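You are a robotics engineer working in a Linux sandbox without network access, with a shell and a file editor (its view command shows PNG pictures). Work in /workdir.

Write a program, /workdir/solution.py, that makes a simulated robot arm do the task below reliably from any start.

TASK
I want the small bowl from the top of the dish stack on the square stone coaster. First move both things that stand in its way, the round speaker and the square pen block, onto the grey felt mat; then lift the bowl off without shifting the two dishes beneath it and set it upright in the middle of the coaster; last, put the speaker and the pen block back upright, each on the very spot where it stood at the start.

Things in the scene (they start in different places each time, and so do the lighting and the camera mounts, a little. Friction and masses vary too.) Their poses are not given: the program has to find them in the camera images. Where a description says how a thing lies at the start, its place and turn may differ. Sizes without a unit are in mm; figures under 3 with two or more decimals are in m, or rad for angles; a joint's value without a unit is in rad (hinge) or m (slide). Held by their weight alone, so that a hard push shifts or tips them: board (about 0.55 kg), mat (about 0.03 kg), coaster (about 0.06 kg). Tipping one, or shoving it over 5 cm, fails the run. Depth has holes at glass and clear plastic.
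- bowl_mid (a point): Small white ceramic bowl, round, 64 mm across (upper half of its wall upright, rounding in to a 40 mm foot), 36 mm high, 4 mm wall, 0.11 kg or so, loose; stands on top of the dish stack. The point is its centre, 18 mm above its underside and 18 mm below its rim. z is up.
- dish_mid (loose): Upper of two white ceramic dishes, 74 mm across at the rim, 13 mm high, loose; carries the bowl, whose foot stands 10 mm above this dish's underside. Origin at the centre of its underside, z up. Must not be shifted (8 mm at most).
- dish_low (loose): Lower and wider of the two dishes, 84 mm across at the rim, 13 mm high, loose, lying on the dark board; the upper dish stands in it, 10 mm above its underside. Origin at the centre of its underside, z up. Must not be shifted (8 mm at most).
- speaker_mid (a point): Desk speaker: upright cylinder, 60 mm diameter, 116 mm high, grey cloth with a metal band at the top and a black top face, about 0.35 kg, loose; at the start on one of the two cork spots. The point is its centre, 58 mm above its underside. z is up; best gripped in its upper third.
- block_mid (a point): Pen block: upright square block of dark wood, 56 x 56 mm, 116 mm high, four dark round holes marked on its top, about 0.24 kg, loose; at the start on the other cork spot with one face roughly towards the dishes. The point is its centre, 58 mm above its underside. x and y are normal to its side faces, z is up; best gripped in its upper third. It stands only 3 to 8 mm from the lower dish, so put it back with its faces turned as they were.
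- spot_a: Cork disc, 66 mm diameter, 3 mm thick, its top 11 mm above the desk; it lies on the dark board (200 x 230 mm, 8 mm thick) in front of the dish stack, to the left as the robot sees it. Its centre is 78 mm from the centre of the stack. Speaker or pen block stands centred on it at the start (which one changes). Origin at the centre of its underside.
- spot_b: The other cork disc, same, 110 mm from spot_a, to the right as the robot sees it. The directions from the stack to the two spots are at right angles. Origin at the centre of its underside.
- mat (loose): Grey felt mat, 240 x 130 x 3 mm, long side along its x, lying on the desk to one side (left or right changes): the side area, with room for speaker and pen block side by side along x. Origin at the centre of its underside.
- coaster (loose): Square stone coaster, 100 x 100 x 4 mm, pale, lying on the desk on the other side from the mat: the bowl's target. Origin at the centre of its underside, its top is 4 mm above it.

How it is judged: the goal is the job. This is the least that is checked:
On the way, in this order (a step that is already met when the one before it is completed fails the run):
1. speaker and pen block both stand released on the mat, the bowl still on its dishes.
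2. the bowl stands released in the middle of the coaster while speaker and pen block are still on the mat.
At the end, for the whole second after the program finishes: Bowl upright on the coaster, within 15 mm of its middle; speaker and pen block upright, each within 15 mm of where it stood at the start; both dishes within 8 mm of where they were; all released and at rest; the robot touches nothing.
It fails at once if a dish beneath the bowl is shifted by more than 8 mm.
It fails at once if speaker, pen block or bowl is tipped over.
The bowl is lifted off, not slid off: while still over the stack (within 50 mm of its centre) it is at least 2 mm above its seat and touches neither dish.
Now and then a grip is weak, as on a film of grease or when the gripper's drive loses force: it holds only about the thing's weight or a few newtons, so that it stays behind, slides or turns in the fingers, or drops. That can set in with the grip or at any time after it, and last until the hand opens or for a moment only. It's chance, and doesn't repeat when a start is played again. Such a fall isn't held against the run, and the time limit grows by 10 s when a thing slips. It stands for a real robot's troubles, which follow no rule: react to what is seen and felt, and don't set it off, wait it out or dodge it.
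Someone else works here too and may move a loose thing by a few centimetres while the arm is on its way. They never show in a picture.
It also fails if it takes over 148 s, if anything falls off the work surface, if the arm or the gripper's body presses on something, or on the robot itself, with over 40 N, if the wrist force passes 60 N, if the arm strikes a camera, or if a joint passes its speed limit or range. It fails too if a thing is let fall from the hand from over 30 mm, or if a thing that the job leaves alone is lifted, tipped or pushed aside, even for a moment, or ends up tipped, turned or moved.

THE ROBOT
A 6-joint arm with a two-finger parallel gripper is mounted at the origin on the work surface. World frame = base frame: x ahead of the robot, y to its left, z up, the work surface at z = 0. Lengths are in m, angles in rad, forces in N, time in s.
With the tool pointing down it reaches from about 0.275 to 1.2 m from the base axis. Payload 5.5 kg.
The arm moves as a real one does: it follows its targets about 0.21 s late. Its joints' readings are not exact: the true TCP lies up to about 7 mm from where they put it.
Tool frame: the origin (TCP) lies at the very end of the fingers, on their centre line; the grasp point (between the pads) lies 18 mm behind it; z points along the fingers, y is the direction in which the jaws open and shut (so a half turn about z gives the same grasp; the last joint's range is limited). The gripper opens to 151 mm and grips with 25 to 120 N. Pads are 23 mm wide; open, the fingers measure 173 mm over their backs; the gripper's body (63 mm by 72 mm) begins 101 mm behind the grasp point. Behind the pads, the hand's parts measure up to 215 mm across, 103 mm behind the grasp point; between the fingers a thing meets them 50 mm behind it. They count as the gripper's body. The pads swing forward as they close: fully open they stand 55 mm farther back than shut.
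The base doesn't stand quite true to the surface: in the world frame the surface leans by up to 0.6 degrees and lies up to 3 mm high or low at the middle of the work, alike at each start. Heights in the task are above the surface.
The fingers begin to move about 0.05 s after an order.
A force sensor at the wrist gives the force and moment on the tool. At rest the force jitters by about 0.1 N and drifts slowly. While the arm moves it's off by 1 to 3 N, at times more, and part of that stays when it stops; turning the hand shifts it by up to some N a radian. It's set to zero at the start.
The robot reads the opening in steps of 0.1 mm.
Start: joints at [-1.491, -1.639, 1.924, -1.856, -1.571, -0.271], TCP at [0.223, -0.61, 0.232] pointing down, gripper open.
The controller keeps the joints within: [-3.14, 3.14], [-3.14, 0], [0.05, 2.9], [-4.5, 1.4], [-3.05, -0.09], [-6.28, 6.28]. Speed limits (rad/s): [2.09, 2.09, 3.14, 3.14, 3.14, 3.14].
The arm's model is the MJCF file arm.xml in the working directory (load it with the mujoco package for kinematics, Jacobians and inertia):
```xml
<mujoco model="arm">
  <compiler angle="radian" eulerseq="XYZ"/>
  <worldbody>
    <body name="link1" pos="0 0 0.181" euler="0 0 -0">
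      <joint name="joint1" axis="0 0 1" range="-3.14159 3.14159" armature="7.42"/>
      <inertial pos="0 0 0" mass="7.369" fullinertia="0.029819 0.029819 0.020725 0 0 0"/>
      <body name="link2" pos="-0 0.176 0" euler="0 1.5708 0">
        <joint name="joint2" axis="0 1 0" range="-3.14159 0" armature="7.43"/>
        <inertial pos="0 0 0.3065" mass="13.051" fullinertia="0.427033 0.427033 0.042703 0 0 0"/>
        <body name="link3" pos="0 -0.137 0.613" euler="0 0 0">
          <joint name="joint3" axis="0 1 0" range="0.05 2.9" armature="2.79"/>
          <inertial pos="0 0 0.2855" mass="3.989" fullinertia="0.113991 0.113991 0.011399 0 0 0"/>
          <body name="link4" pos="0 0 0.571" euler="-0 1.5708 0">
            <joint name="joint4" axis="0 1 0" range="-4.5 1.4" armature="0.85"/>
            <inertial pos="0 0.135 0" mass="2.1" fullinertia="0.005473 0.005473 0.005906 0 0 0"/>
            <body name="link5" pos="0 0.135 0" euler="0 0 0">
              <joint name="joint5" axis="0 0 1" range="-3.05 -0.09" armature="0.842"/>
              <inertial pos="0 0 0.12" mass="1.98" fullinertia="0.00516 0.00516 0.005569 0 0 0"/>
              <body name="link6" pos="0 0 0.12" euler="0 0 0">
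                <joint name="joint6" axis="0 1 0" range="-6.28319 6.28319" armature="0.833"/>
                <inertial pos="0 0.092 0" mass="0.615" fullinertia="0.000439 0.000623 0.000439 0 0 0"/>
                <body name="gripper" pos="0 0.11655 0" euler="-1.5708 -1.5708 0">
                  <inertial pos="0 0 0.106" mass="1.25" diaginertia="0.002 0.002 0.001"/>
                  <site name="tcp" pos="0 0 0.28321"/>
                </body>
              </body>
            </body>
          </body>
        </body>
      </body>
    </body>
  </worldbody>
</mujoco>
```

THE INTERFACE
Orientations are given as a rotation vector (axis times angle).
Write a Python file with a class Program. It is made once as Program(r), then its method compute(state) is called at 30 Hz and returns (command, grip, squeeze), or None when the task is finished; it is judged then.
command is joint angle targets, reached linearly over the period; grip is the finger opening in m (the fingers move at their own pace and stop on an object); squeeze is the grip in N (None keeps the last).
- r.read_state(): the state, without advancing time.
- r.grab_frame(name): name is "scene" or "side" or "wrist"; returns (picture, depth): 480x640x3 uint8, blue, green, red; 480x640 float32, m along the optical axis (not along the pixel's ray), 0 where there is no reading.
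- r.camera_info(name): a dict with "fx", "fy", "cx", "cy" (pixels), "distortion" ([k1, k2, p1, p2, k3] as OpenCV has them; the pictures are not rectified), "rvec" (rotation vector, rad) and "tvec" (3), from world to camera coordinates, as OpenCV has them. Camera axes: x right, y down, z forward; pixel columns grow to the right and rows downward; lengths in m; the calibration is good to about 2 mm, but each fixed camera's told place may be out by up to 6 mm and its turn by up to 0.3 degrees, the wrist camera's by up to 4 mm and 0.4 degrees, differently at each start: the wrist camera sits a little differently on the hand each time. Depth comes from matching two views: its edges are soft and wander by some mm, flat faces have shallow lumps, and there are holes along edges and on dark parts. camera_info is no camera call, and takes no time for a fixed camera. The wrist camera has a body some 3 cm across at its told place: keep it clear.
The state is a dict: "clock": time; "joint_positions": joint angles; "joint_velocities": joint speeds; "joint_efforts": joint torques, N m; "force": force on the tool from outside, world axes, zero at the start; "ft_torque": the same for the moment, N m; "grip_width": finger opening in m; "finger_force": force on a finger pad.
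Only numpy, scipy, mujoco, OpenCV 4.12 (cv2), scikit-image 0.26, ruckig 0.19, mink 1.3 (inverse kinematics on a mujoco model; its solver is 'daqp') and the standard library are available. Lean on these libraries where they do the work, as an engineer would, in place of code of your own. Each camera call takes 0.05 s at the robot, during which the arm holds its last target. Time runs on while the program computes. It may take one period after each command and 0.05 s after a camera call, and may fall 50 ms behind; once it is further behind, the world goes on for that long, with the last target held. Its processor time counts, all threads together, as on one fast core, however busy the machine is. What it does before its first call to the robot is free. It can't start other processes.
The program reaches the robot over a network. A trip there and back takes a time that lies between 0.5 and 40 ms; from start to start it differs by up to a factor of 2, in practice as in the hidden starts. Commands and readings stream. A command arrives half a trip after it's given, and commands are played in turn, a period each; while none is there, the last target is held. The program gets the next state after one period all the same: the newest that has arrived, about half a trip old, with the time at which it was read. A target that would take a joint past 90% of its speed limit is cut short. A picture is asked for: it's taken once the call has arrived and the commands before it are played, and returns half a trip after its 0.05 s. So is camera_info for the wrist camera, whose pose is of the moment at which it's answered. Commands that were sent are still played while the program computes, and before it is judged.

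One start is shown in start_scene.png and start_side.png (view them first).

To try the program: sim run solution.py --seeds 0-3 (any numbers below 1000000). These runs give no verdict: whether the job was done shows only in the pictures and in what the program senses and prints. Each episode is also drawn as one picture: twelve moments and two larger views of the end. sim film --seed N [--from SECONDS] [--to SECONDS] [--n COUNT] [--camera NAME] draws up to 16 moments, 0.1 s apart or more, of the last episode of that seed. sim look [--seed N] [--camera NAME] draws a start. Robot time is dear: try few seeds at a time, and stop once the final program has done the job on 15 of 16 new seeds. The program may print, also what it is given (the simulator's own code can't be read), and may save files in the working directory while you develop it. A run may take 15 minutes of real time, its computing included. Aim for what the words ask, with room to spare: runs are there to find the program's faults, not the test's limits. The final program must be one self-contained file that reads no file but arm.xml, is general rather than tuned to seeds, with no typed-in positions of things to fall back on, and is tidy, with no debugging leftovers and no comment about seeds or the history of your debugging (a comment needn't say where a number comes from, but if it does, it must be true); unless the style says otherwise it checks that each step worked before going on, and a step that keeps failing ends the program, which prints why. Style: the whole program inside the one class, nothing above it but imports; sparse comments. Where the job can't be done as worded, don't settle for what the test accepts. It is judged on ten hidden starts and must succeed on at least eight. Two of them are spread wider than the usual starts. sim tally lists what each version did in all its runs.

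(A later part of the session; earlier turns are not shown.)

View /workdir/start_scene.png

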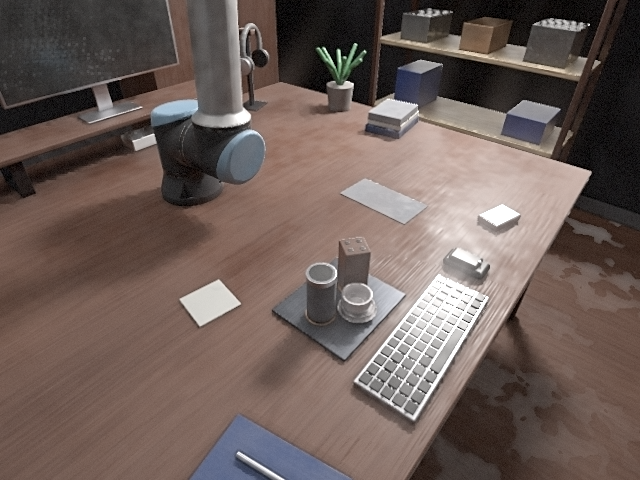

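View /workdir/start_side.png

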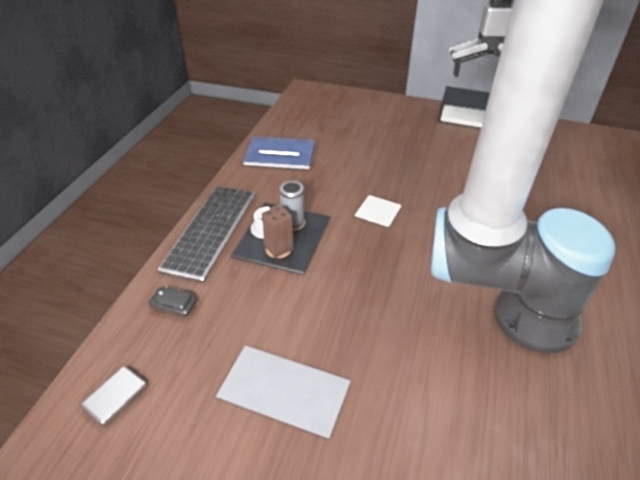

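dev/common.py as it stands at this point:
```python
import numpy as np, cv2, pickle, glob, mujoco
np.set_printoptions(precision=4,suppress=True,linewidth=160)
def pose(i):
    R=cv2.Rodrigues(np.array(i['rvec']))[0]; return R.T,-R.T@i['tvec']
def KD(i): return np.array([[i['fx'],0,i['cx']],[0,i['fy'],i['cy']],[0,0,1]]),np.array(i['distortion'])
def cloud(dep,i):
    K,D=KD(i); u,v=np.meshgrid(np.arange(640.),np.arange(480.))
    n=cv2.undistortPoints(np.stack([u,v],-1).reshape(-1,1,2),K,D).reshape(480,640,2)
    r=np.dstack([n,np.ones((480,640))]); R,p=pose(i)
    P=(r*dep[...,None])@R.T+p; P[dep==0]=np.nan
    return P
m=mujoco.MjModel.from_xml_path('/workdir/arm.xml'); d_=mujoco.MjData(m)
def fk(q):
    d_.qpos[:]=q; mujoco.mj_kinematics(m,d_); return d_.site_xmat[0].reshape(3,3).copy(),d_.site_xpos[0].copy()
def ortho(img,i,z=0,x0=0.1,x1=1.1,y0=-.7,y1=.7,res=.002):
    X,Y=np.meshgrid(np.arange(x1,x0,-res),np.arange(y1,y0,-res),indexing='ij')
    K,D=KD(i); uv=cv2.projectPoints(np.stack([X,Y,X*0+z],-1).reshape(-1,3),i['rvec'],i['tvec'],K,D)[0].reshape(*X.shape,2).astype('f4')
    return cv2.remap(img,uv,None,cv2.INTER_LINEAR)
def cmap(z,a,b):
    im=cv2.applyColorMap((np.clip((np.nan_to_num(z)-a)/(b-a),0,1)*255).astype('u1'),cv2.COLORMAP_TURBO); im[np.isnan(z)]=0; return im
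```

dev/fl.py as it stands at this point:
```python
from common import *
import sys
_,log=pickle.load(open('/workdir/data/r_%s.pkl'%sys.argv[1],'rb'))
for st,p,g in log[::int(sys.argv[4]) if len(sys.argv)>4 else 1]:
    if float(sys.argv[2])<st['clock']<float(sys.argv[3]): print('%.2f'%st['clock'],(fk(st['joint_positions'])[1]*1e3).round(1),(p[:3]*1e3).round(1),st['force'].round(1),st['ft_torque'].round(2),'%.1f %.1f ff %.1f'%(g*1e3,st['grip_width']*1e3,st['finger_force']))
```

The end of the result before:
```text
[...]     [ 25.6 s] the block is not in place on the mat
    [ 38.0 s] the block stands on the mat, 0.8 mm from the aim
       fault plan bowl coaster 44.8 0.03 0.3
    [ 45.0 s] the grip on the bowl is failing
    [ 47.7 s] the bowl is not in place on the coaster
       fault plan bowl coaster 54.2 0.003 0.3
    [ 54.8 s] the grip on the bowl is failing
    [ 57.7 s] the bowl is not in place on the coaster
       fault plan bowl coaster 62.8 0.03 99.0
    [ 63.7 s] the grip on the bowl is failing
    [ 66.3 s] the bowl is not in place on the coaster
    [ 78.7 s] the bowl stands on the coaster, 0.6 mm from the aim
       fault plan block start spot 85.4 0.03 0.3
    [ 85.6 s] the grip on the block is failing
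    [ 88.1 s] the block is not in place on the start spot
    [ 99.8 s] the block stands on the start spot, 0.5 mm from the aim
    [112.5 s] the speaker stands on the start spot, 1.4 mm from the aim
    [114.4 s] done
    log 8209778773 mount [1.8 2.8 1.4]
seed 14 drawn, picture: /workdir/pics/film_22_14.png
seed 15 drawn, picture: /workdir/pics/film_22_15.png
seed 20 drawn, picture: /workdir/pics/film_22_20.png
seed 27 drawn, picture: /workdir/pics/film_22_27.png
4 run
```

```bash
cd /workdir; for t in 8209778773 8211098315 8226236764 8224044230; do grep -E "bowl" data/r_$t.txt | cut -c1-150; echo; done; cd dev; python - <<'E'
from common import *
_,log=pickle.load(open('/workdir/data/r_8209778773.pkl','rb'))
print([(round(s['clock'],2),s['force'].round(0)) for s,p,g in log if np.linalg.norm(s['force'])>14])
E
cat > dish.py <<'E'
from common import *
import sys
# first and last overview side by side, plus the blend
rows=[]
for t in sys.argv[1:]:
    fr=pickle.load(open('/workdir/data/f_%s.pkl'%t,'rb')); ks=sorted(fr)
    a,b=[cv2.imdecode(fr[k][1],1)[20:260,170:430] for k in (3,ks[-1])]
    g=lambda x:cv2.cvtColor(x,cv2.COLOR_BGR2GRAY)
    rows.append(cv2.resize(np.vstack([a,b,np.dstack([g(b),g(b),g(a)])]),None,fx=1.8,fy=1.8,interpolation=2))
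cv2.imwrite('/workdir/pics/a.png',np.hstack(rows))
E
python dish.py 8209778773 8211098315 8226236764 8224044230
```

View /workdir/pics/a.png

```text
  2.89 f3 bowl [558.2 -29.9  63.1] yaw 0.0 lean [0. 0.] ag 0.37 cov 0.76 h 61.0 inhand [113.3  39.9 296.9] w 150.8 ff 0.0
 40.14 f67 bowl [558.9 -27.1  63.9] yaw 0.0 lean [0. 0.] ag 0.67 cov 0.87 h 62.9 inhand [  2.3   0.6 101.1] w 94.0 ff 0.0
 41.98 f68 bowl [558.1 -26.1  64.1] yaw 90.0 lean [0. 0.] ag 0.79 cov 0.93 h 63.3 inhand [  1.1  -0.7 -27.5] w 94.0 ff 0.0
 43.21 f69 bowl [558.9 -25.9  63.9] yaw 90.0 lean [0. 0.] ag 0.90 cov 0.74 h 63.2 inhand [  0.3   0.3 -27. ] w 61.9 ff 51.6
 43.99 f72 bowl [558.5 -25.8  74.9] yaw 90.0 lean [0. 0.] ag 0.88 cov 0.73 h 74.1 inhand [  0.3   0.3 -27. ] w 61.7 ff 53.5
 44.95 f76 ## the grip on the bowl is failing
 45.48 f77 bowl [558.9 -44.5  65.7] yaw 90.0 lean [-4.5 -1.5] ag 0.81 cov 0.76 h 65.0 inhand [ 11.3   0.8 -17.3] w 60.3 ff 53.3
 47.71 f78 bowl [559.6 -46.8  65.1] yaw 90.0 lean [-4.5 -2.2] ag 0.58 cov 0.81 h 64.3 inhand [11.   0.4 99.5] w 94.0 ff 0.0
 47.71 f78 ## the bowl is not in place on the coaster
 48.47 f79 bowl [559.8 -46.8  65.3] yaw 90.0 lean [-4.8 -2.2] ag 0.69 cov 0.82 h 64.3 inhand [ 0.3  0.2 99.7] w 94.0 ff 0.0
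 50.29 f80 bowl [559.1 -45.4  65.7] yaw 90.0 lean [-4.7 -2.1] ag 0.80 cov 0.92 h 64.7 inhand [  1.4  -0.7 -27.9] w 94.0 ff 0.0
 51.56 f81 bowl [559.8 -45.3  65.4] yaw 90.0 lean [-4.5 -2.1] ag 0.88 cov 0.73 h 64.5 inhand [  0.3   0.4 -27. ] w 61.1 ff 51.9
 53.12 f84 bowl [560.3 -47.3  77.1] yaw 90.0 lean [0. 0.] ag 0.87 cov 0.73 h 76.3 inhand [  0.4   0.3 -27. ] w 61.1 ff 53.4
 54.76 f91 ## the grip on the bowl is failing
 55.29 f92 bowl [ 565.7 -166.1   39.4] yaw 90.0 lean [ 9.3 10.4] ag 0.90 cov 0.80 h 39.1 inhand [-12.9   5.7  -5.6] w 61.1 ff 52.0
 57.72 f93 bowl [ 565.9 -166.    39.2] yaw 90.0 lean [ 8.2 10.8] ag 0.85 cov 0.90 h 38.6 inhand [-19.4  12.2 125.3] w 94.0 ff 0.0
 57.72 f93 ## the bowl is not in place on the coaster
 58.61 f94 bowl [ 566.4 -166.9   39.2] yaw 90.0 lean [ 8.2 11.1] ag 0.83 cov 0.90 h 38.7 inhand [ -1.2   0.7 125.8] w 94.0 ff 0.0
 60.57 f95 bowl [ 566.2 -165.9   39. ] yaw 90.0 lean [ 8.1 10.7] ag 0.78 cov 0.94 h 39.1 inhand [  0.9  -0.1 -26.9] w 94.0 ff 0.0
 61.46 f96 bowl [ 566.8 -165.9   38.6] yaw 90.0 lean [ 8.  10.6] ag 0.92 cov 0.74 h 38.8 inhand [  1.    0.3 -26.6] w 62.4 ff 52.0
 63.66 f99 ## the grip on the bowl is failing
 63.66 f100 bowl [ 561.7 -168.4   40. ] yaw 90.0 lean [15.2  4. ] ag 0.89 cov 0.78 h 39.8 inhand [ -5.4   0.6 -15.7] w 62.4 ff 52.0
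 66.34 f101 bowl [ 564.2 -164.3   39.8] yaw 90.0 lean [ 9.7 12.9] ag 0.81 cov 0.89 h 39.2 inhand [-10.7   5.5 124.9] w 94.0 ff 0.0
 66.34 f101 ## the bowl is not in place on the coaster
 67.10 f102 bowl [ 563.9 -164.7   39.7] yaw 90.0 lean [ 9.7 12.4] ag 0.81 cov 0.92 h 39.2 inhand [ -0.8  -0.  125.2] w 94.0 ff 0.0
 69.06 f103 bowl [ 563.8 -163.8   39.3] yaw 90.0 lean [ 9.6 12. ] ag 0.84 cov 0.93 h 39.5 inhand [  0.7  -0.  -26.7] w 94.0 ff 0.0
 69.95 f104 bowl [ 564.2 -163.7   39. ] yaw 90.0 lean [ 9.5 12.2] ag 0.93 cov 0.74 h 39.2 inhand [  1.    0.2 -26.4] w 63.0 ff 52.1
 72.28 f107 bowl [ 558.2 -159.    51.2] yaw 90.0 lean [0. 0.] ag 0.87 cov 0.75 h 51.0 inhand [  1.    0.3 -26.2] w 62.9 ff 53.7
 75.00 f119 bowl [ 572.  -337.6   59.3] yaw 90.0 lean [0. 0.] ag 0.90 cov 0.75 h 59.3 inhand [  0.9   0.3 -26.3] w 62.9 ff 53.7
 78.69 f120 bowl [ 572.8 -340.3   38.9] yaw 90.0 lean [0. 0.] ag 0.74 cov 0.86 h 38.8 inhand [ -0.5   0.7 125.7] w 94.0 ff 0.0
 78.69 f120 ## the bowl stands on the coaster, 0.6 mm from the aim
114.38 f184 bowl [ 574.4 -340.6   42.6] yaw 90.0 lean [0. 0.] ag 0.81 cov 0.89 h 38.1 inhand [129.9 351.  317.2] w 90.0 ff 0.0

  2.87 f3 bowl [572.9 -11.1  63.2] yaw 0.0 lean [ 1.7 -2. ] ag 0.33 cov 0.76 h 61.0 inhand [119.1  -5.1 296.7] w 150.8 ff 0.0
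 40.17 f73 bowl [573.3  -9.7  64.5] yaw 0.0 lean [0. 0.] ag 0.70 cov 0.86 h 62.7 inhand [  0.9   0.5 100.6] w 94.0 ff 0.0
 42.10 f74 bowl [574.1  -9.   64.6] yaw 60.0 lean [0. 0.] ag 0.83 cov 0.93 h 63.2 inhand [  1.1   0.3 -27.4] w 94.0 ff 0.0
 43.30 f75 bowl [574.8  -9.   64.6] yaw 60.0 lean [0. 0.] ag 0.93 cov 0.75 h 63.2 inhand [  0.2   0.1 -27.1] w 62.9 ff 51.5
 43.99 f76 ## the grip on the bowl is failing
 43.99 f77 bowl [574.   -9.1  64.2] yaw 60.0 lean [0. 0.] ag 0.87 cov 0.83 h 63.2 inhand [ -0.1  -0.  -16.1] w 62.9 ff 52.0
 45.85 f78 bowl [573.7  -9.8  64.4] yaw 60.0 lean [0. 0.] ag 0.75 cov 0.86 h 62.8 inhand [ -0.9   0.  100.2] w 94.0 ff 0.0
 45.85 f78 ## the bowl is not in place on the coaster
 46.18 f79 bowl [573.8  -9.7  64.4] yaw 60.0 lean [0. 0.] ag 0.76 cov 0.87 h 62.8 inhand [ -0.3   0.  100.6] w 94.0 ff 0.0
 48.01 f80 bowl [574.3  -9.1  64.7] yaw 60.0 lean [0. 0.] ag 0.83 cov 0.93 h 63.3 inhand [  0.8   0.2 -27.6] w 94.0 ff 0.0
 48.91 f81 bowl [575.   -8.8  64.6] yaw 60.0 lean [0. 0.] ag 0.93 cov 0.74 h 63.2 inhand [  1.4   0.3 -27.5] w 61.4 ff 38.8
 49.70 f84 bowl [574.5  -8.8  75.8] yaw 60.0 lean [0. 0.] ag 0.92 cov 0.74 h 74.4 inhand [  1.1   0.2 -27.5] w 61.4 ff 36.9
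 51.58 f92 ## the grip on the bowl is failing
 52.11 f93 bowl [ 579.6 -152.1   40. ] yaw 60.0 lean [13.   4.8] ag 0.92 cov 0.76 h 39.1 inhand [-6.   8.7 -6.7] w 61.4 ff 52.0
 54.58 f94 bowl [ 575.6 -154.9   39.7] yaw 60.0 lean [12.4  3.9] ag 0.86 cov 0.89 h 38.5 inhand [-16.8  13.6 125. ] w 94.0 ff 0.0
 54.58 f94 ## the bowl is not in place on the coaster
 55.48 f95 bowl [ 575.4 -155.2   39.6] yaw 60.0 lean [12.7  3.7] ag 0.89 cov 0.91 h 38.4 inhand [ -0.6   0.2 125.4] w 94.0 ff 0.0
 57.44 f96 bowl [ 576.3 -155.1   39.1] yaw 60.0 lean [12.3  3.5] ag 0.84 cov 0.93 h 39.0 inhand [  0.5   0.8 -26.9] w 94.0 ff 0.0
 58.34 f97 bowl [ 575.9 -154.7   38.9] yaw 60.0 lean [12.5  3.9] ag 0.90 cov 0.75 h 38.8 inhand [  0.6  -0.  -26.4] w 62.5 ff 51.8
 60.48 f100 bowl [ 573.8 -148.7   51. ] yaw 60.0 lean [0. 0.] ag 0.88 cov 0.77 h 50.2 inhand [  0.4   0.  -26.5] w 62.5 ff 52.0
 60.74 f100 ## the grip on the bowl is failing
 60.74 f101 bowl [ 572.5 -151.5   42.4] yaw 60.0 lean [ 9.8 -2.1] ag 0.93 cov 0.79 h 41.6 inhand [ -2.6   0.2 -17.8] w 65.1 ff 0.0
 63.41 f102 bowl [ 573.9 -149.6   40.1] yaw 60.0 lean [14.7  4.1] ag 0.85 cov 0.91 h 38.9 inhand [ -6.2   2.2 124.4] w 94.0 ff 0.0
 63.41 f102 ## the bowl is not in place on the coaster
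 64.08 f103 bowl [ 573.9 -149.7   40.2] yaw 60.0 lean [14.7  4.7] ag 0.84 cov 0.91 h 39.0 inhand [ -0.5   0.2 124.8] w 94.0 ff 0.0
 66.04 f104 bowl [ 574.7 -149.6   39.4] yaw 60.0 lean [14.5  4.5] ag 0.82 cov 0.94 h 39.3 inhand [  0.4   0.9 -26.6] w 94.0 ff 0.0
 66.94 f105 bowl [ 574.5 -149.4   39.2] yaw 60.0 lean [14.8  4.1] ag 0.90 cov 0.74 h 39.2 inhand [  0.4   0.3 -26.3] w 61.0 ff 52.0
 69.24 f108 bowl [ 572.1 -142.3   51.6] yaw 60.0 lean [0. 0.] ag 0.92 cov 0.74 h 50.8 inhand [  0.5   0.2 -26.2] w 60.8 ff 53.4
 71.38 f117 bowl [ 532.  -240.4   59.9] yaw 60.0 lean [0. 0.] ag 0.89 cov 0.74 h 59.4 inhand [  0.5   0.2 -26.2] w 60.8 ff 53.4
 75.17 f118 bowl [ 531.4 -241.9   39.5] yaw 60.0 lean [0. 0.] ag 0.78 cov 0.87 h 38.8 inhand [ -1.   -0.3 125.2] w 94.0 ff 0.0
 75.17 f118 ## the bowl stands on the coaster, 0.5 mm from the aim
113.74 f187 bowl [ 532.8 -240.6   39.7] yaw 60.0 lean [0. 0.] ag 0.69 cov 0.82 h 37.6 inhand [ 79.  224.8 319.9] w 85.9 ff 0.0

  2.82 f3 bowl [640.  -73.2  63.2] yaw 0.0 lean [0. 0.] ag 0.38 cov 0.75 h 61.0 inhand [115.9  13.4 296.8] w 150.8 ff 0.0
 40.27 f68 bowl [641.7 -73.6  64.7] yaw 0.0 lean [0. 0.] ag 0.71 cov 0.90 h 62.8 inhand [-1.000e-01  2.000e+00  1.003e+02] w 94.0 ff 0.0
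 42.67 f69 bowl [642.8 -72.6  64.6] yaw 0.0 lean [0. 0.] ag 0.78 cov 0.93 h 63.2 inhand [  1.1  -0.9 -27.3] w 94.0 ff 0.0
 43.90 f70 bowl [643.5 -73.1  64.6] yaw 0.0 lean [0. 0.] ag 0.89 cov 0.74 h 63.2 inhand [  0.2   0.2 -27. ] w 62.8 ff 52.0
 44.72 f73 bowl [643.  -72.9  75.5] yaw 0.0 lean [0. 0.] ag 0.90 cov 0.73 h 74.0 inhand [  0.2   0.3 -26.9] w 62.7 ff 53.8
 45.67 f77 ## the grip on the bowl is failing
 46.20 f78 bowl [643.4 -43.4  67.2] yaw 0.0 lean [ 4.4 -0.3] ag 0.81 cov 0.82 h 65.6 inhand [  0.1   0.5 -18.2] w 62.8 ff 52.0
 48.36 f79 bowl [642.7 -43.9  66.9] yaw 0.0 lean [ 7.4 -0.4] ag 0.73 cov 0.86 h 65.0 inhand [-0.9  2.7 97.7] w 94.0 ff 0.0
 48.36 f79 ## the bowl is not in place on the coaster
 50.32 f80 bowl [642.6 -44.9  67.2] yaw 0.0 lean [7.4 0.1] ag 0.83 cov 0.90 h 65.1 inhand [-1.1 -0.1 97.8] w 94.0 ff 0.0
 52.14 f81 bowl [642.9 -43.3  66.7] yaw 90.0 lean [7.2 0. ] ag 0.81 cov 0.93 h 65.6 inhand [  1.5   0.3 -26.6] w 94.0 ff 0.0
 53.40 f82 bowl [643.5 -43.2  66.4] yaw 90.0 lean [7.  0.1] ag 0.91 cov 0.74 h 65.4 inhand [  0.1   0.3 -27. ] w 62.3 ff 52.0
 55.09 f85 bowl [642.9 -39.6  78.4] yaw 90.0 lean [0. 0.] ag 0.87 cov 0.74 h 76.8 inhand [  0.2   0.1 -27.4] w 62.3 ff 52.0
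 55.58 f87 ## the grip on the bowl is failing
 55.97 f88 bowl [643.2 -40.9  67.2] yaw 90.0 lean [ 7.5 -0.2] ag 0.92 cov 0.78 h 65.6 inhand [ -4.1   0.1 -16. ] w 62.3 ff 52.0
 58.19 f89 bowl [643.  -42.6  67. ] yaw 90.0 lean [ 7.4 -0. ] ag 0.84 cov 0.89 h 64.9 inhand [-9.6 -0.3 97.5] w 94.0 ff 0.0
 58.19 f89 ## the bowl is not in place on the coaster
 58.92 f90 bowl [643.1 -42.9  67.1] yaw 90.0 lean [ 7.3 -0.2] ag 0.83 cov 0.88 h 65.0 inhand [-0.6  0.  98. ] w 94.0 ff 0.0
 60.74 f91 bowl [643.2 -41.4  66.7] yaw 90.0 lean [ 7.1 -0.1] ag 0.83 cov 0.91 h 65.5 inhand [  1.4   0.2 -26.7] w 94.0 ff 0.0
 62.01 f92 bowl [643.7 -41.5  66.3] yaw 90.0 lean [ 7.  -0.3] ag 0.90 cov 0.73 h 65.3 inhand [ -0.    0.1 -26.9] w 62.4 ff 52.0
 63.71 f95 ## the grip on the bowl is failing
 63.71 f96 bowl [643.9 -41.3  67.2] yaw 90.0 lean [ 7.2 -0.2] ag 0.91 cov 0.78 h 65.6 inhand [ -3.3   0.6 -16. ] w 62.4 ff 52.0
 66.02 f97 bowl [643.8 -42.9  67.1] yaw 90.0 lean [ 7.3 -0.2] ag 0.80 cov 0.89 h 65.0 inhand [-9.4  0.3 97.5] w 94.0 ff 0.0
 66.02 f97 ## the bowl is not in place on the coaster
 66.74 f98 bowl [643.5 -43.1  67. ] yaw 90.0 lean [ 7. -0.] ag 0.82 cov 0.87 h 65.0 inhand [-0.7 -0.3 98. ] w 94.0 ff 0.0
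 68.57 f99 bowl [643.7 -41.6  66.6] yaw 90.0 lean [ 7.  -0.2] ag 0.78 cov 0.92 h 65.5 inhand [  1.4   0.3 -26.8] w 94.0 ff 0.0
 69.83 f100 bowl [644.4 -41.5  66.3] yaw 90.0 lean [ 6.8 -0.4] ag 0.88 cov 0.74 h 65.3 inhand [  0.2   0.3 -26.9] w 61.7 ff 51.9
 71.53 f103 bowl [644.  -38.1  77.8] yaw 90.0 lean [0. 0.] ag 0.87 cov 0.72 h 76.2 inhand [  0.1   0.3 -26.8] w 61.7 ff 53.6
 76.38 f125 bowl [496.4 334.   60.7] yaw 90.0 lean [0. 0.] ag 0.92 cov 0.73 h 57.7 inhand [  0.2   0.4 -26.9] w 61.7 ff 53.6
 80.33 f126 bowl [497.8 338.8  42.2] yaw 90.0 lean [0. 0.] ag 0.67 cov 0.87 h 38.7 inhand [ -2.1  -0.2 122.3] w 94.0 ff 0.0
 80.33 f126 ## the bowl stands on the coaster, 0.6 mm from the aim
114.97 f185 bowl [494.7 333.6  38.6] yaw 90.0 lean [0. 0.] ag 0.80 cov 0.89 h 37.6 inhand [ -29.2 -393.1  321. ] w 90.0 ff 0.0

  2.94 f3 bowl [566.5   5.5  62.4] yaw 0.0 lean [-0.9 -2.3] ag 0.42 cov 0.78 h 61.1 inhand [119.4  32.9 297.5] w 150.8 ff 0.0
 31.49 f56 bowl [569.5   5.3  64.1] yaw 0.0 lean [0. 0.] ag 0.69 cov 0.88 h 62.8 inhand [1.000e-01 3.300e+00 1.009e+02] w 94.0 ff 0.0
 33.88 f57 bowl [570.2   6.1  64.3] yaw 0.0 lean [0. 0.] ag 0.83 cov 0.94 h 63.2 inhand [  0.7  -0.8 -27.5] w 94.0 ff 0.0
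 35.08 f58 bowl [570.7   5.4  64.1] yaw 0.0 lean [0. 0.] ag 0.96 cov 0.73 h 63.2 inhand [ -0.    0.5 -27. ] w 62.9 ff 51.8
 35.88 f61 bowl [570.3   5.6  75.2] yaw 0.0 lean [0. 0.] ag 0.89 cov 0.73 h 74.1 inhand [  0.1   0.5 -27. ] w 62.9 ff 53.7
 37.51 f68 ## the grip on the bowl is failing
 38.03 f69 bowl [575.4 115.5  44.7] yaw 0.0 lean [0. 0.] ag 0.85 cov 0.84 h 43.1 inhand [ 5.5 -2.  -4.7] w 62.9 ff 52.0
 39.83 f70 bowl [574.4 115.   44.6] yaw 0.0 lean [0. 0.] ag 0.70 cov 0.88 h 42.7 inhand [  4.4  -2.4 119.9] w 94.0 ff 0.0
 39.83 f70 ## the bowl is not in place on the coaster
 41.17 f71 bowl [574.4 114.6  44.5] yaw 0.0 lean [0. 0.] ag 0.74 cov 0.87 h 42.6 inhand [-1.000e-01  4.000e-01  1.205e+02] w 94.0 ff 0.0
 43.07 f72 bowl [575.7 115.5  44.9] yaw 30.0 lean [0. 0.] ag 0.88 cov 0.94 h 43.3 inhand [  1.6  -0.2 -27.6] w 94.0 ff 0.0
 44.33 f73 bowl [577.  115.3  44.7] yaw 30.0 lean [0. 0.] ag 0.94 cov 0.73 h 43.2 inhand [  0.5   0.5 -27. ] w 61.0 ff 53.1
 45.11 f76 bowl [576.4 115.2  55.7] yaw 30.0 lean [0. 0.] ag 0.92 cov 0.73 h 54.2 inhand [  0.5   0.7 -27. ] w 61.0 ff 53.4
 46.96 f84 ## the grip on the bowl is failing
 47.48 f85 bowl [535.7 241.9  37.3] yaw 30.0 lean [0. 0.] ag 0.86 cov 0.82 h 35.1 inhand [-0.1 -2.2 -3.3] w 61.0 ff 52.0
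 49.34 f86 bowl [535.  240.6  37.1] yaw 30.0 lean [0. 0.] ag 0.78 cov 0.87 h 34.6 inhand [ -1.7  -2.4 127.4] w 94.0 ff 0.0
 49.34 f86 ## the bowl is not in place on the coaster
 49.83 f87 bowl [535.1 240.6  37.2] yaw 30.0 lean [0. 0.] ag 0.72 cov 0.88 h 34.7 inhand [ -0.2  -0.4 127.8] w 94.0 ff 0.0
 51.77 f88 bowl [536.1 241.8  37.4] yaw 30.0 lean [0. 0.] ag 0.85 cov 0.94 h 35.2 inhand [  1.5  -0.5 -27.5] w 94.0 ff 0.0
 53.03 f89 bowl [537.  241.6  37.3] yaw 30.0 lean [0. 0.] ag 0.93 cov 0.72 h 35.2 inhand [  0.1   0.4 -27. ] w 61.0 ff 53.5
 53.82 f92 bowl [536.4 241.4  48.3] yaw 30.0 lean [0. 0.] ag 0.93 cov 0.72 h 46.2 inhand [ -0.    0.5 -27. ] w 61.0 ff 53.4
 55.44 f99 ## the grip on the bowl is failing
 55.98 f100 bowl [461.6 318.2  41.6] yaw 30.0 lean [0. 0.] ag 0.87 cov 0.80 h 39.1 inhand [ 0.7 -0.  -7. ] w 61.0 ff 52.0
 57.84 f101 bowl [461.3 316.8  41.4] yaw 30.0 lean [0. 0.] ag 0.75 cov 0.85 h 38.7 inhand [ -0.5   0.2 123.1] w 94.0 ff 0.0
 57.84 f101 ## the bowl is not in place on the coaster
 58.07 f102 bowl [461.4 316.8  41.4] yaw 30.0 lean [0. 0.] ag 0.73 cov 0.86 h 38.6 inhand [ -0.4   0.2 123.6] w 94.0 ff 0.0
 59.99 f103 bowl [462.4 317.8  41.7] yaw 30.0 lean [0. 0.] ag 0.86 cov 0.94 h 39.3 inhand [  1.4  -0.4 -27.6] w 94.0 ff 0.0
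 61.25 f104 bowl [463.3 317.5  41.5] yaw 30.0 lean [0. 0.] ag 0.91 cov 0.72 h 39.2 inhand [  0.1   0.6 -27. ] w 61.1 ff 52.7
 62.05 f107 bowl [462.7 317.2  52.5] yaw 30.0 lean [0. 0.] ag 0.91 cov 0.72 h 50.1 inhand [  0.    0.7 -26.9] w 61.0 ff 53.4
 63.58 f114 bowl [429.7 350.1  61.8] yaw 30.0 lean [0. 0.] ag 0.95 cov 0.71 h 59.2 inhand [  0.1   0.5 -27. ] w 61.0 ff 53.4
 67.29 f115 bowl [428.2 349.9  41.5] yaw 30.0 lean [0. 0.] ag 0.67 cov 0.86 h 38.6 inhand [ -1.5   0.8 123.1] w 94.0 ff 0.0
 67.29 f115 ## the bowl stands on the coaster, 0.1 mm from the aim
 95.33 f168 bowl [425.5 345.6  37.9] yaw 30.0 lean [0. 0.] ag 0.84 cov 0.88 h 36.9 inhand [ -21.7 -306.8  321.8] w 85.9 ff 0.0

[(7.18, array([-5.,  2., 16.])), (20.08, array([-3.,  4., 13.])), (42.88, array([-4.,  1., 18.])), (83.66, array([-3.,  1., 15.])), (85.87, array([-2., -5., 19.])), (85.9, array([-2., -5., 22.])), (85.93, array([-2., -5., 24.])), (85.97, array([-3., -6., 26.])), (86.0, array([-3., -6., 28.])), (86.03, array([-3., -6., 29.])), (86.07, array([-2., -6., 30.])), (86.1, array([-3., -6., 31.])), (86.13, array([-3., -6., 31.])), (86.17, array([-3., -6., 31.])), (86.2, array([-2., -6., 31.])), (86.23, array([-2., -7., 32.])), (86.33, array([-2., -7., 32.])), (86.37, array([-3., -7., 32.])), (86.4, array([-3., -6., 32.])), (86.43, array([-3., -7., 32.])), (86.47, array([-3., -7., 32.])), (86.5, array([-3., -7., 32.])), (86.53, array([-3., -7., 32.])), (86.57, array([-3., -7., 32.])), (86.6, array([-3., -7., 32.])), (90.84, array([-4.,  2., 15.]))]
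```

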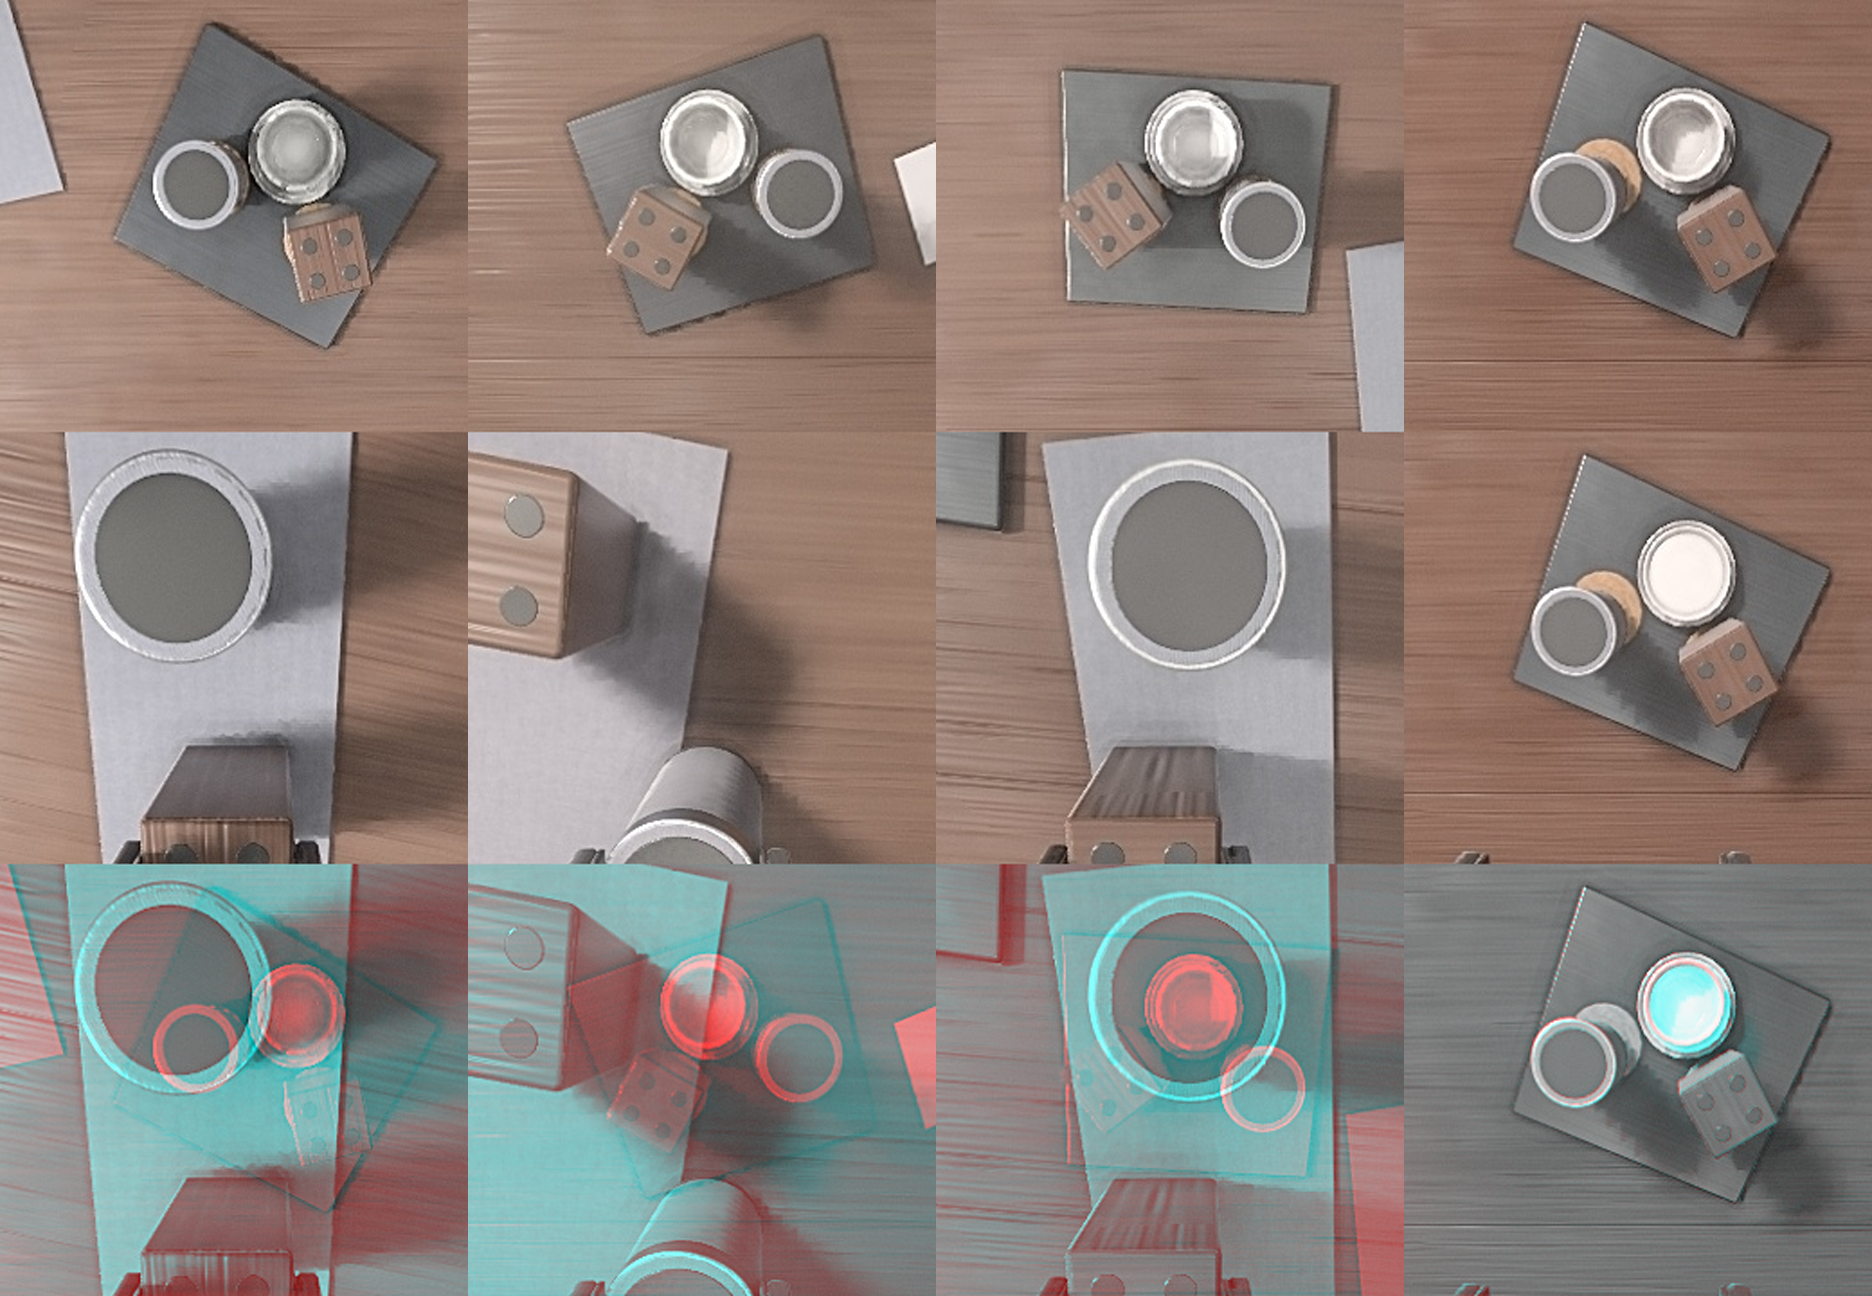

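```bash
cd /workdir/dev; python fl.py 8209778773 85.2 87 2;  awk '$1>85 && $1<89' ../data/r_8209778773.txt
```

View /workdir/pics/film_22_20.png

```text
85.30 [552.7 276.1  94.4] [552.7 271.5  95.8] [-0.   0.8 -3.4] [ 0.07 -0.05  0.01] 36.0 55.0 ff 52.7
85.37 [552.7 275.5  94.6] [552.4 266.8  96.9] [-0.2  0.9 -3.4] [ 0.13 -0.07  0.  ] 36.0 55.0 ff 52.8
85.50 [552.4 271.9  95.4] [552.2 260.7  98.3] [-0.2  0.5 -3.5] [ 0.01 -0.06 -0.01] 36.0 55.0 ff 52.0
85.57 [552.4 269.7  96. ] [552.1 253.  100.1] [ 0.2  1.4 -0.4] [ 0.13 -0.06  0.  ] 36.0 55.0 ff 52.0
85.63 [552.4 266.5  96.9] [552.4 266.8  96.9] [ 0.3  2.2 -1.8] [ 0.34 -0.05 -0.  ] 36.0 55.0 ff 52.0
85.77 [552.2 257.1  99.1] [552.4 266.8  96.9] [-0.6 -1.6 -0.1] [-0.33  0.02  0.01] 36.0 56.3 ff 0.2
85.83 [552.9 257.3  99.7] [552.4 266.8  96.9] [2.6 0.7 9.9] [-0.29 -0.75  0.01] 36.0 54.2 ff 53.4
85.90 [553.6 260.2  99.6] [552.4 266.8  96.9] [-1.9 -4.6 22.3] [-2.28  0.9  -0.03] 36.0 54.2 ff 54.6
85.97 [554.1 262.8  99.6] [552.4 266.8  96.9] [-2.5 -5.5 26.4] [-2.56  1.02 -0.04] 36.0 54.2 ff 55.0
86.03 [554.5 264.5  99.5] [552.4 266.8  96.9] [-2.5 -5.7 29. ] [-2.74  1.07 -0.04] 36.0 54.2 ff 55.3
86.10 [554.7 265.5  99.6] [552.4 266.8  96.9] [-2.5 -6.1 30.9] [-2.84  1.1  -0.03] 36.0 54.3 ff 55.4
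86.17 [554.8 266.   99.5] [552.4 266.8  96.9] [-2.5 -6.3 31.3] [-2.93  1.11 -0.03] 36.0 54.3 ff 55.5
86.23 [554.9 266.3  99.5] [552.4 266.8  96.9] [-2.4 -6.6 31.6] [-2.96  1.13 -0.05] 36.0 54.3 ff 55.5
86.37 [554.9 266.6  99.5] [552.4 266.8  96.9] [-2.5 -6.6 32. ] [-3.02  1.15 -0.04] 36.0 54.3 ff 55.6
86.43 [554.9 266.6  99.5] [552.4 266.8  96.9] [-2.6 -6.7 32.1] [-3.04  1.15 -0.04] 36.0 54.3 ff 55.6
86.50 [554.9 266.6  99.5] [552.4 266.8  96.9] [-2.7 -6.9 32.2] [-3.13  1.19 -0.04] 36.0 54.3 ff 55.6
86.57 [555.  266.6  99.5] [552.4 266.8  96.9] [-2.6 -6.9 32.2] [-3.17  1.2  -0.03] 55.9 54.3 ff 55.6
86.63 [554.9 266.6  99.5] [552.4 266.8  96.9] [ 1.7 -1.7 10.6] [-0.35 -0.27  0.  ] 58.9 54.9 ff 35.9
86.70 [553.7 266.9  98.2] [552.4 266.8  96.9] [-0.7  0.4 -0.7] [ 0.03  0.05 -0.  ] 62.0 57.8 ff 0.0
86.77 [552.6 266.8  97.2] [552.4 266.8  96.9] [-0.4  0.3 -0.1] [ 0.05  0.   -0.  ] 71.6 61.0 ff 0.0
86.83 [552.4 266.9  96.9] [552.4 266.8  96.9] [-0.3  0.5 -0.1] [ 0.05 -0.04 -0.  ] 81.2 66.7 ff 0.0
86.90 [552.4 266.8  96.9] [552.4 266.8  96.9] [-0.2  0.7 -0. ] [ 0.04 -0.03 -0.  ] 86.0 76.2 ff 0.0
86.97 [552.4 266.8  96.9] [552.4 266.8  96.9] [-0.1  0.5  0.1] [ 0.05 -0.04  0.01] 86.0 85.3 ff 0.0
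 85.17 f127 held? True n 4181 p75 1.1
 85.40 f128 held? True n 4173 p75 1.1
 85.63 f129 held? False n 4137 p75 16.1
 85.63 f129 ## the grip on the block is failing
 86.23 f130 block [554.7 265.9 121.2] yaw 12.7 lean [0. 0.] ag 0.97 cov 0.58 h 118.9 inhand [ -0.2   0.3 -21.6] w 54.3 ff 55.5
 88.10 f131 block [554.9 265.8 121.6] yaw 12.1 lean [0. 0.] ag 0.94 cov 0.96 h 119.0 inhand [ 2.1  1.5 43. ] w 85.9 ff 0.0
 88.10 f131 ## the block is not in place on the start spot
 88.62 f132 block [555.2 265.4 121.7] yaw 11.6 lean [0. 0.] ag 0.94 cov 0.95 h 119.0 inhand [ 0.6  0.6 43.3] w 85.9 ff 0.0
```

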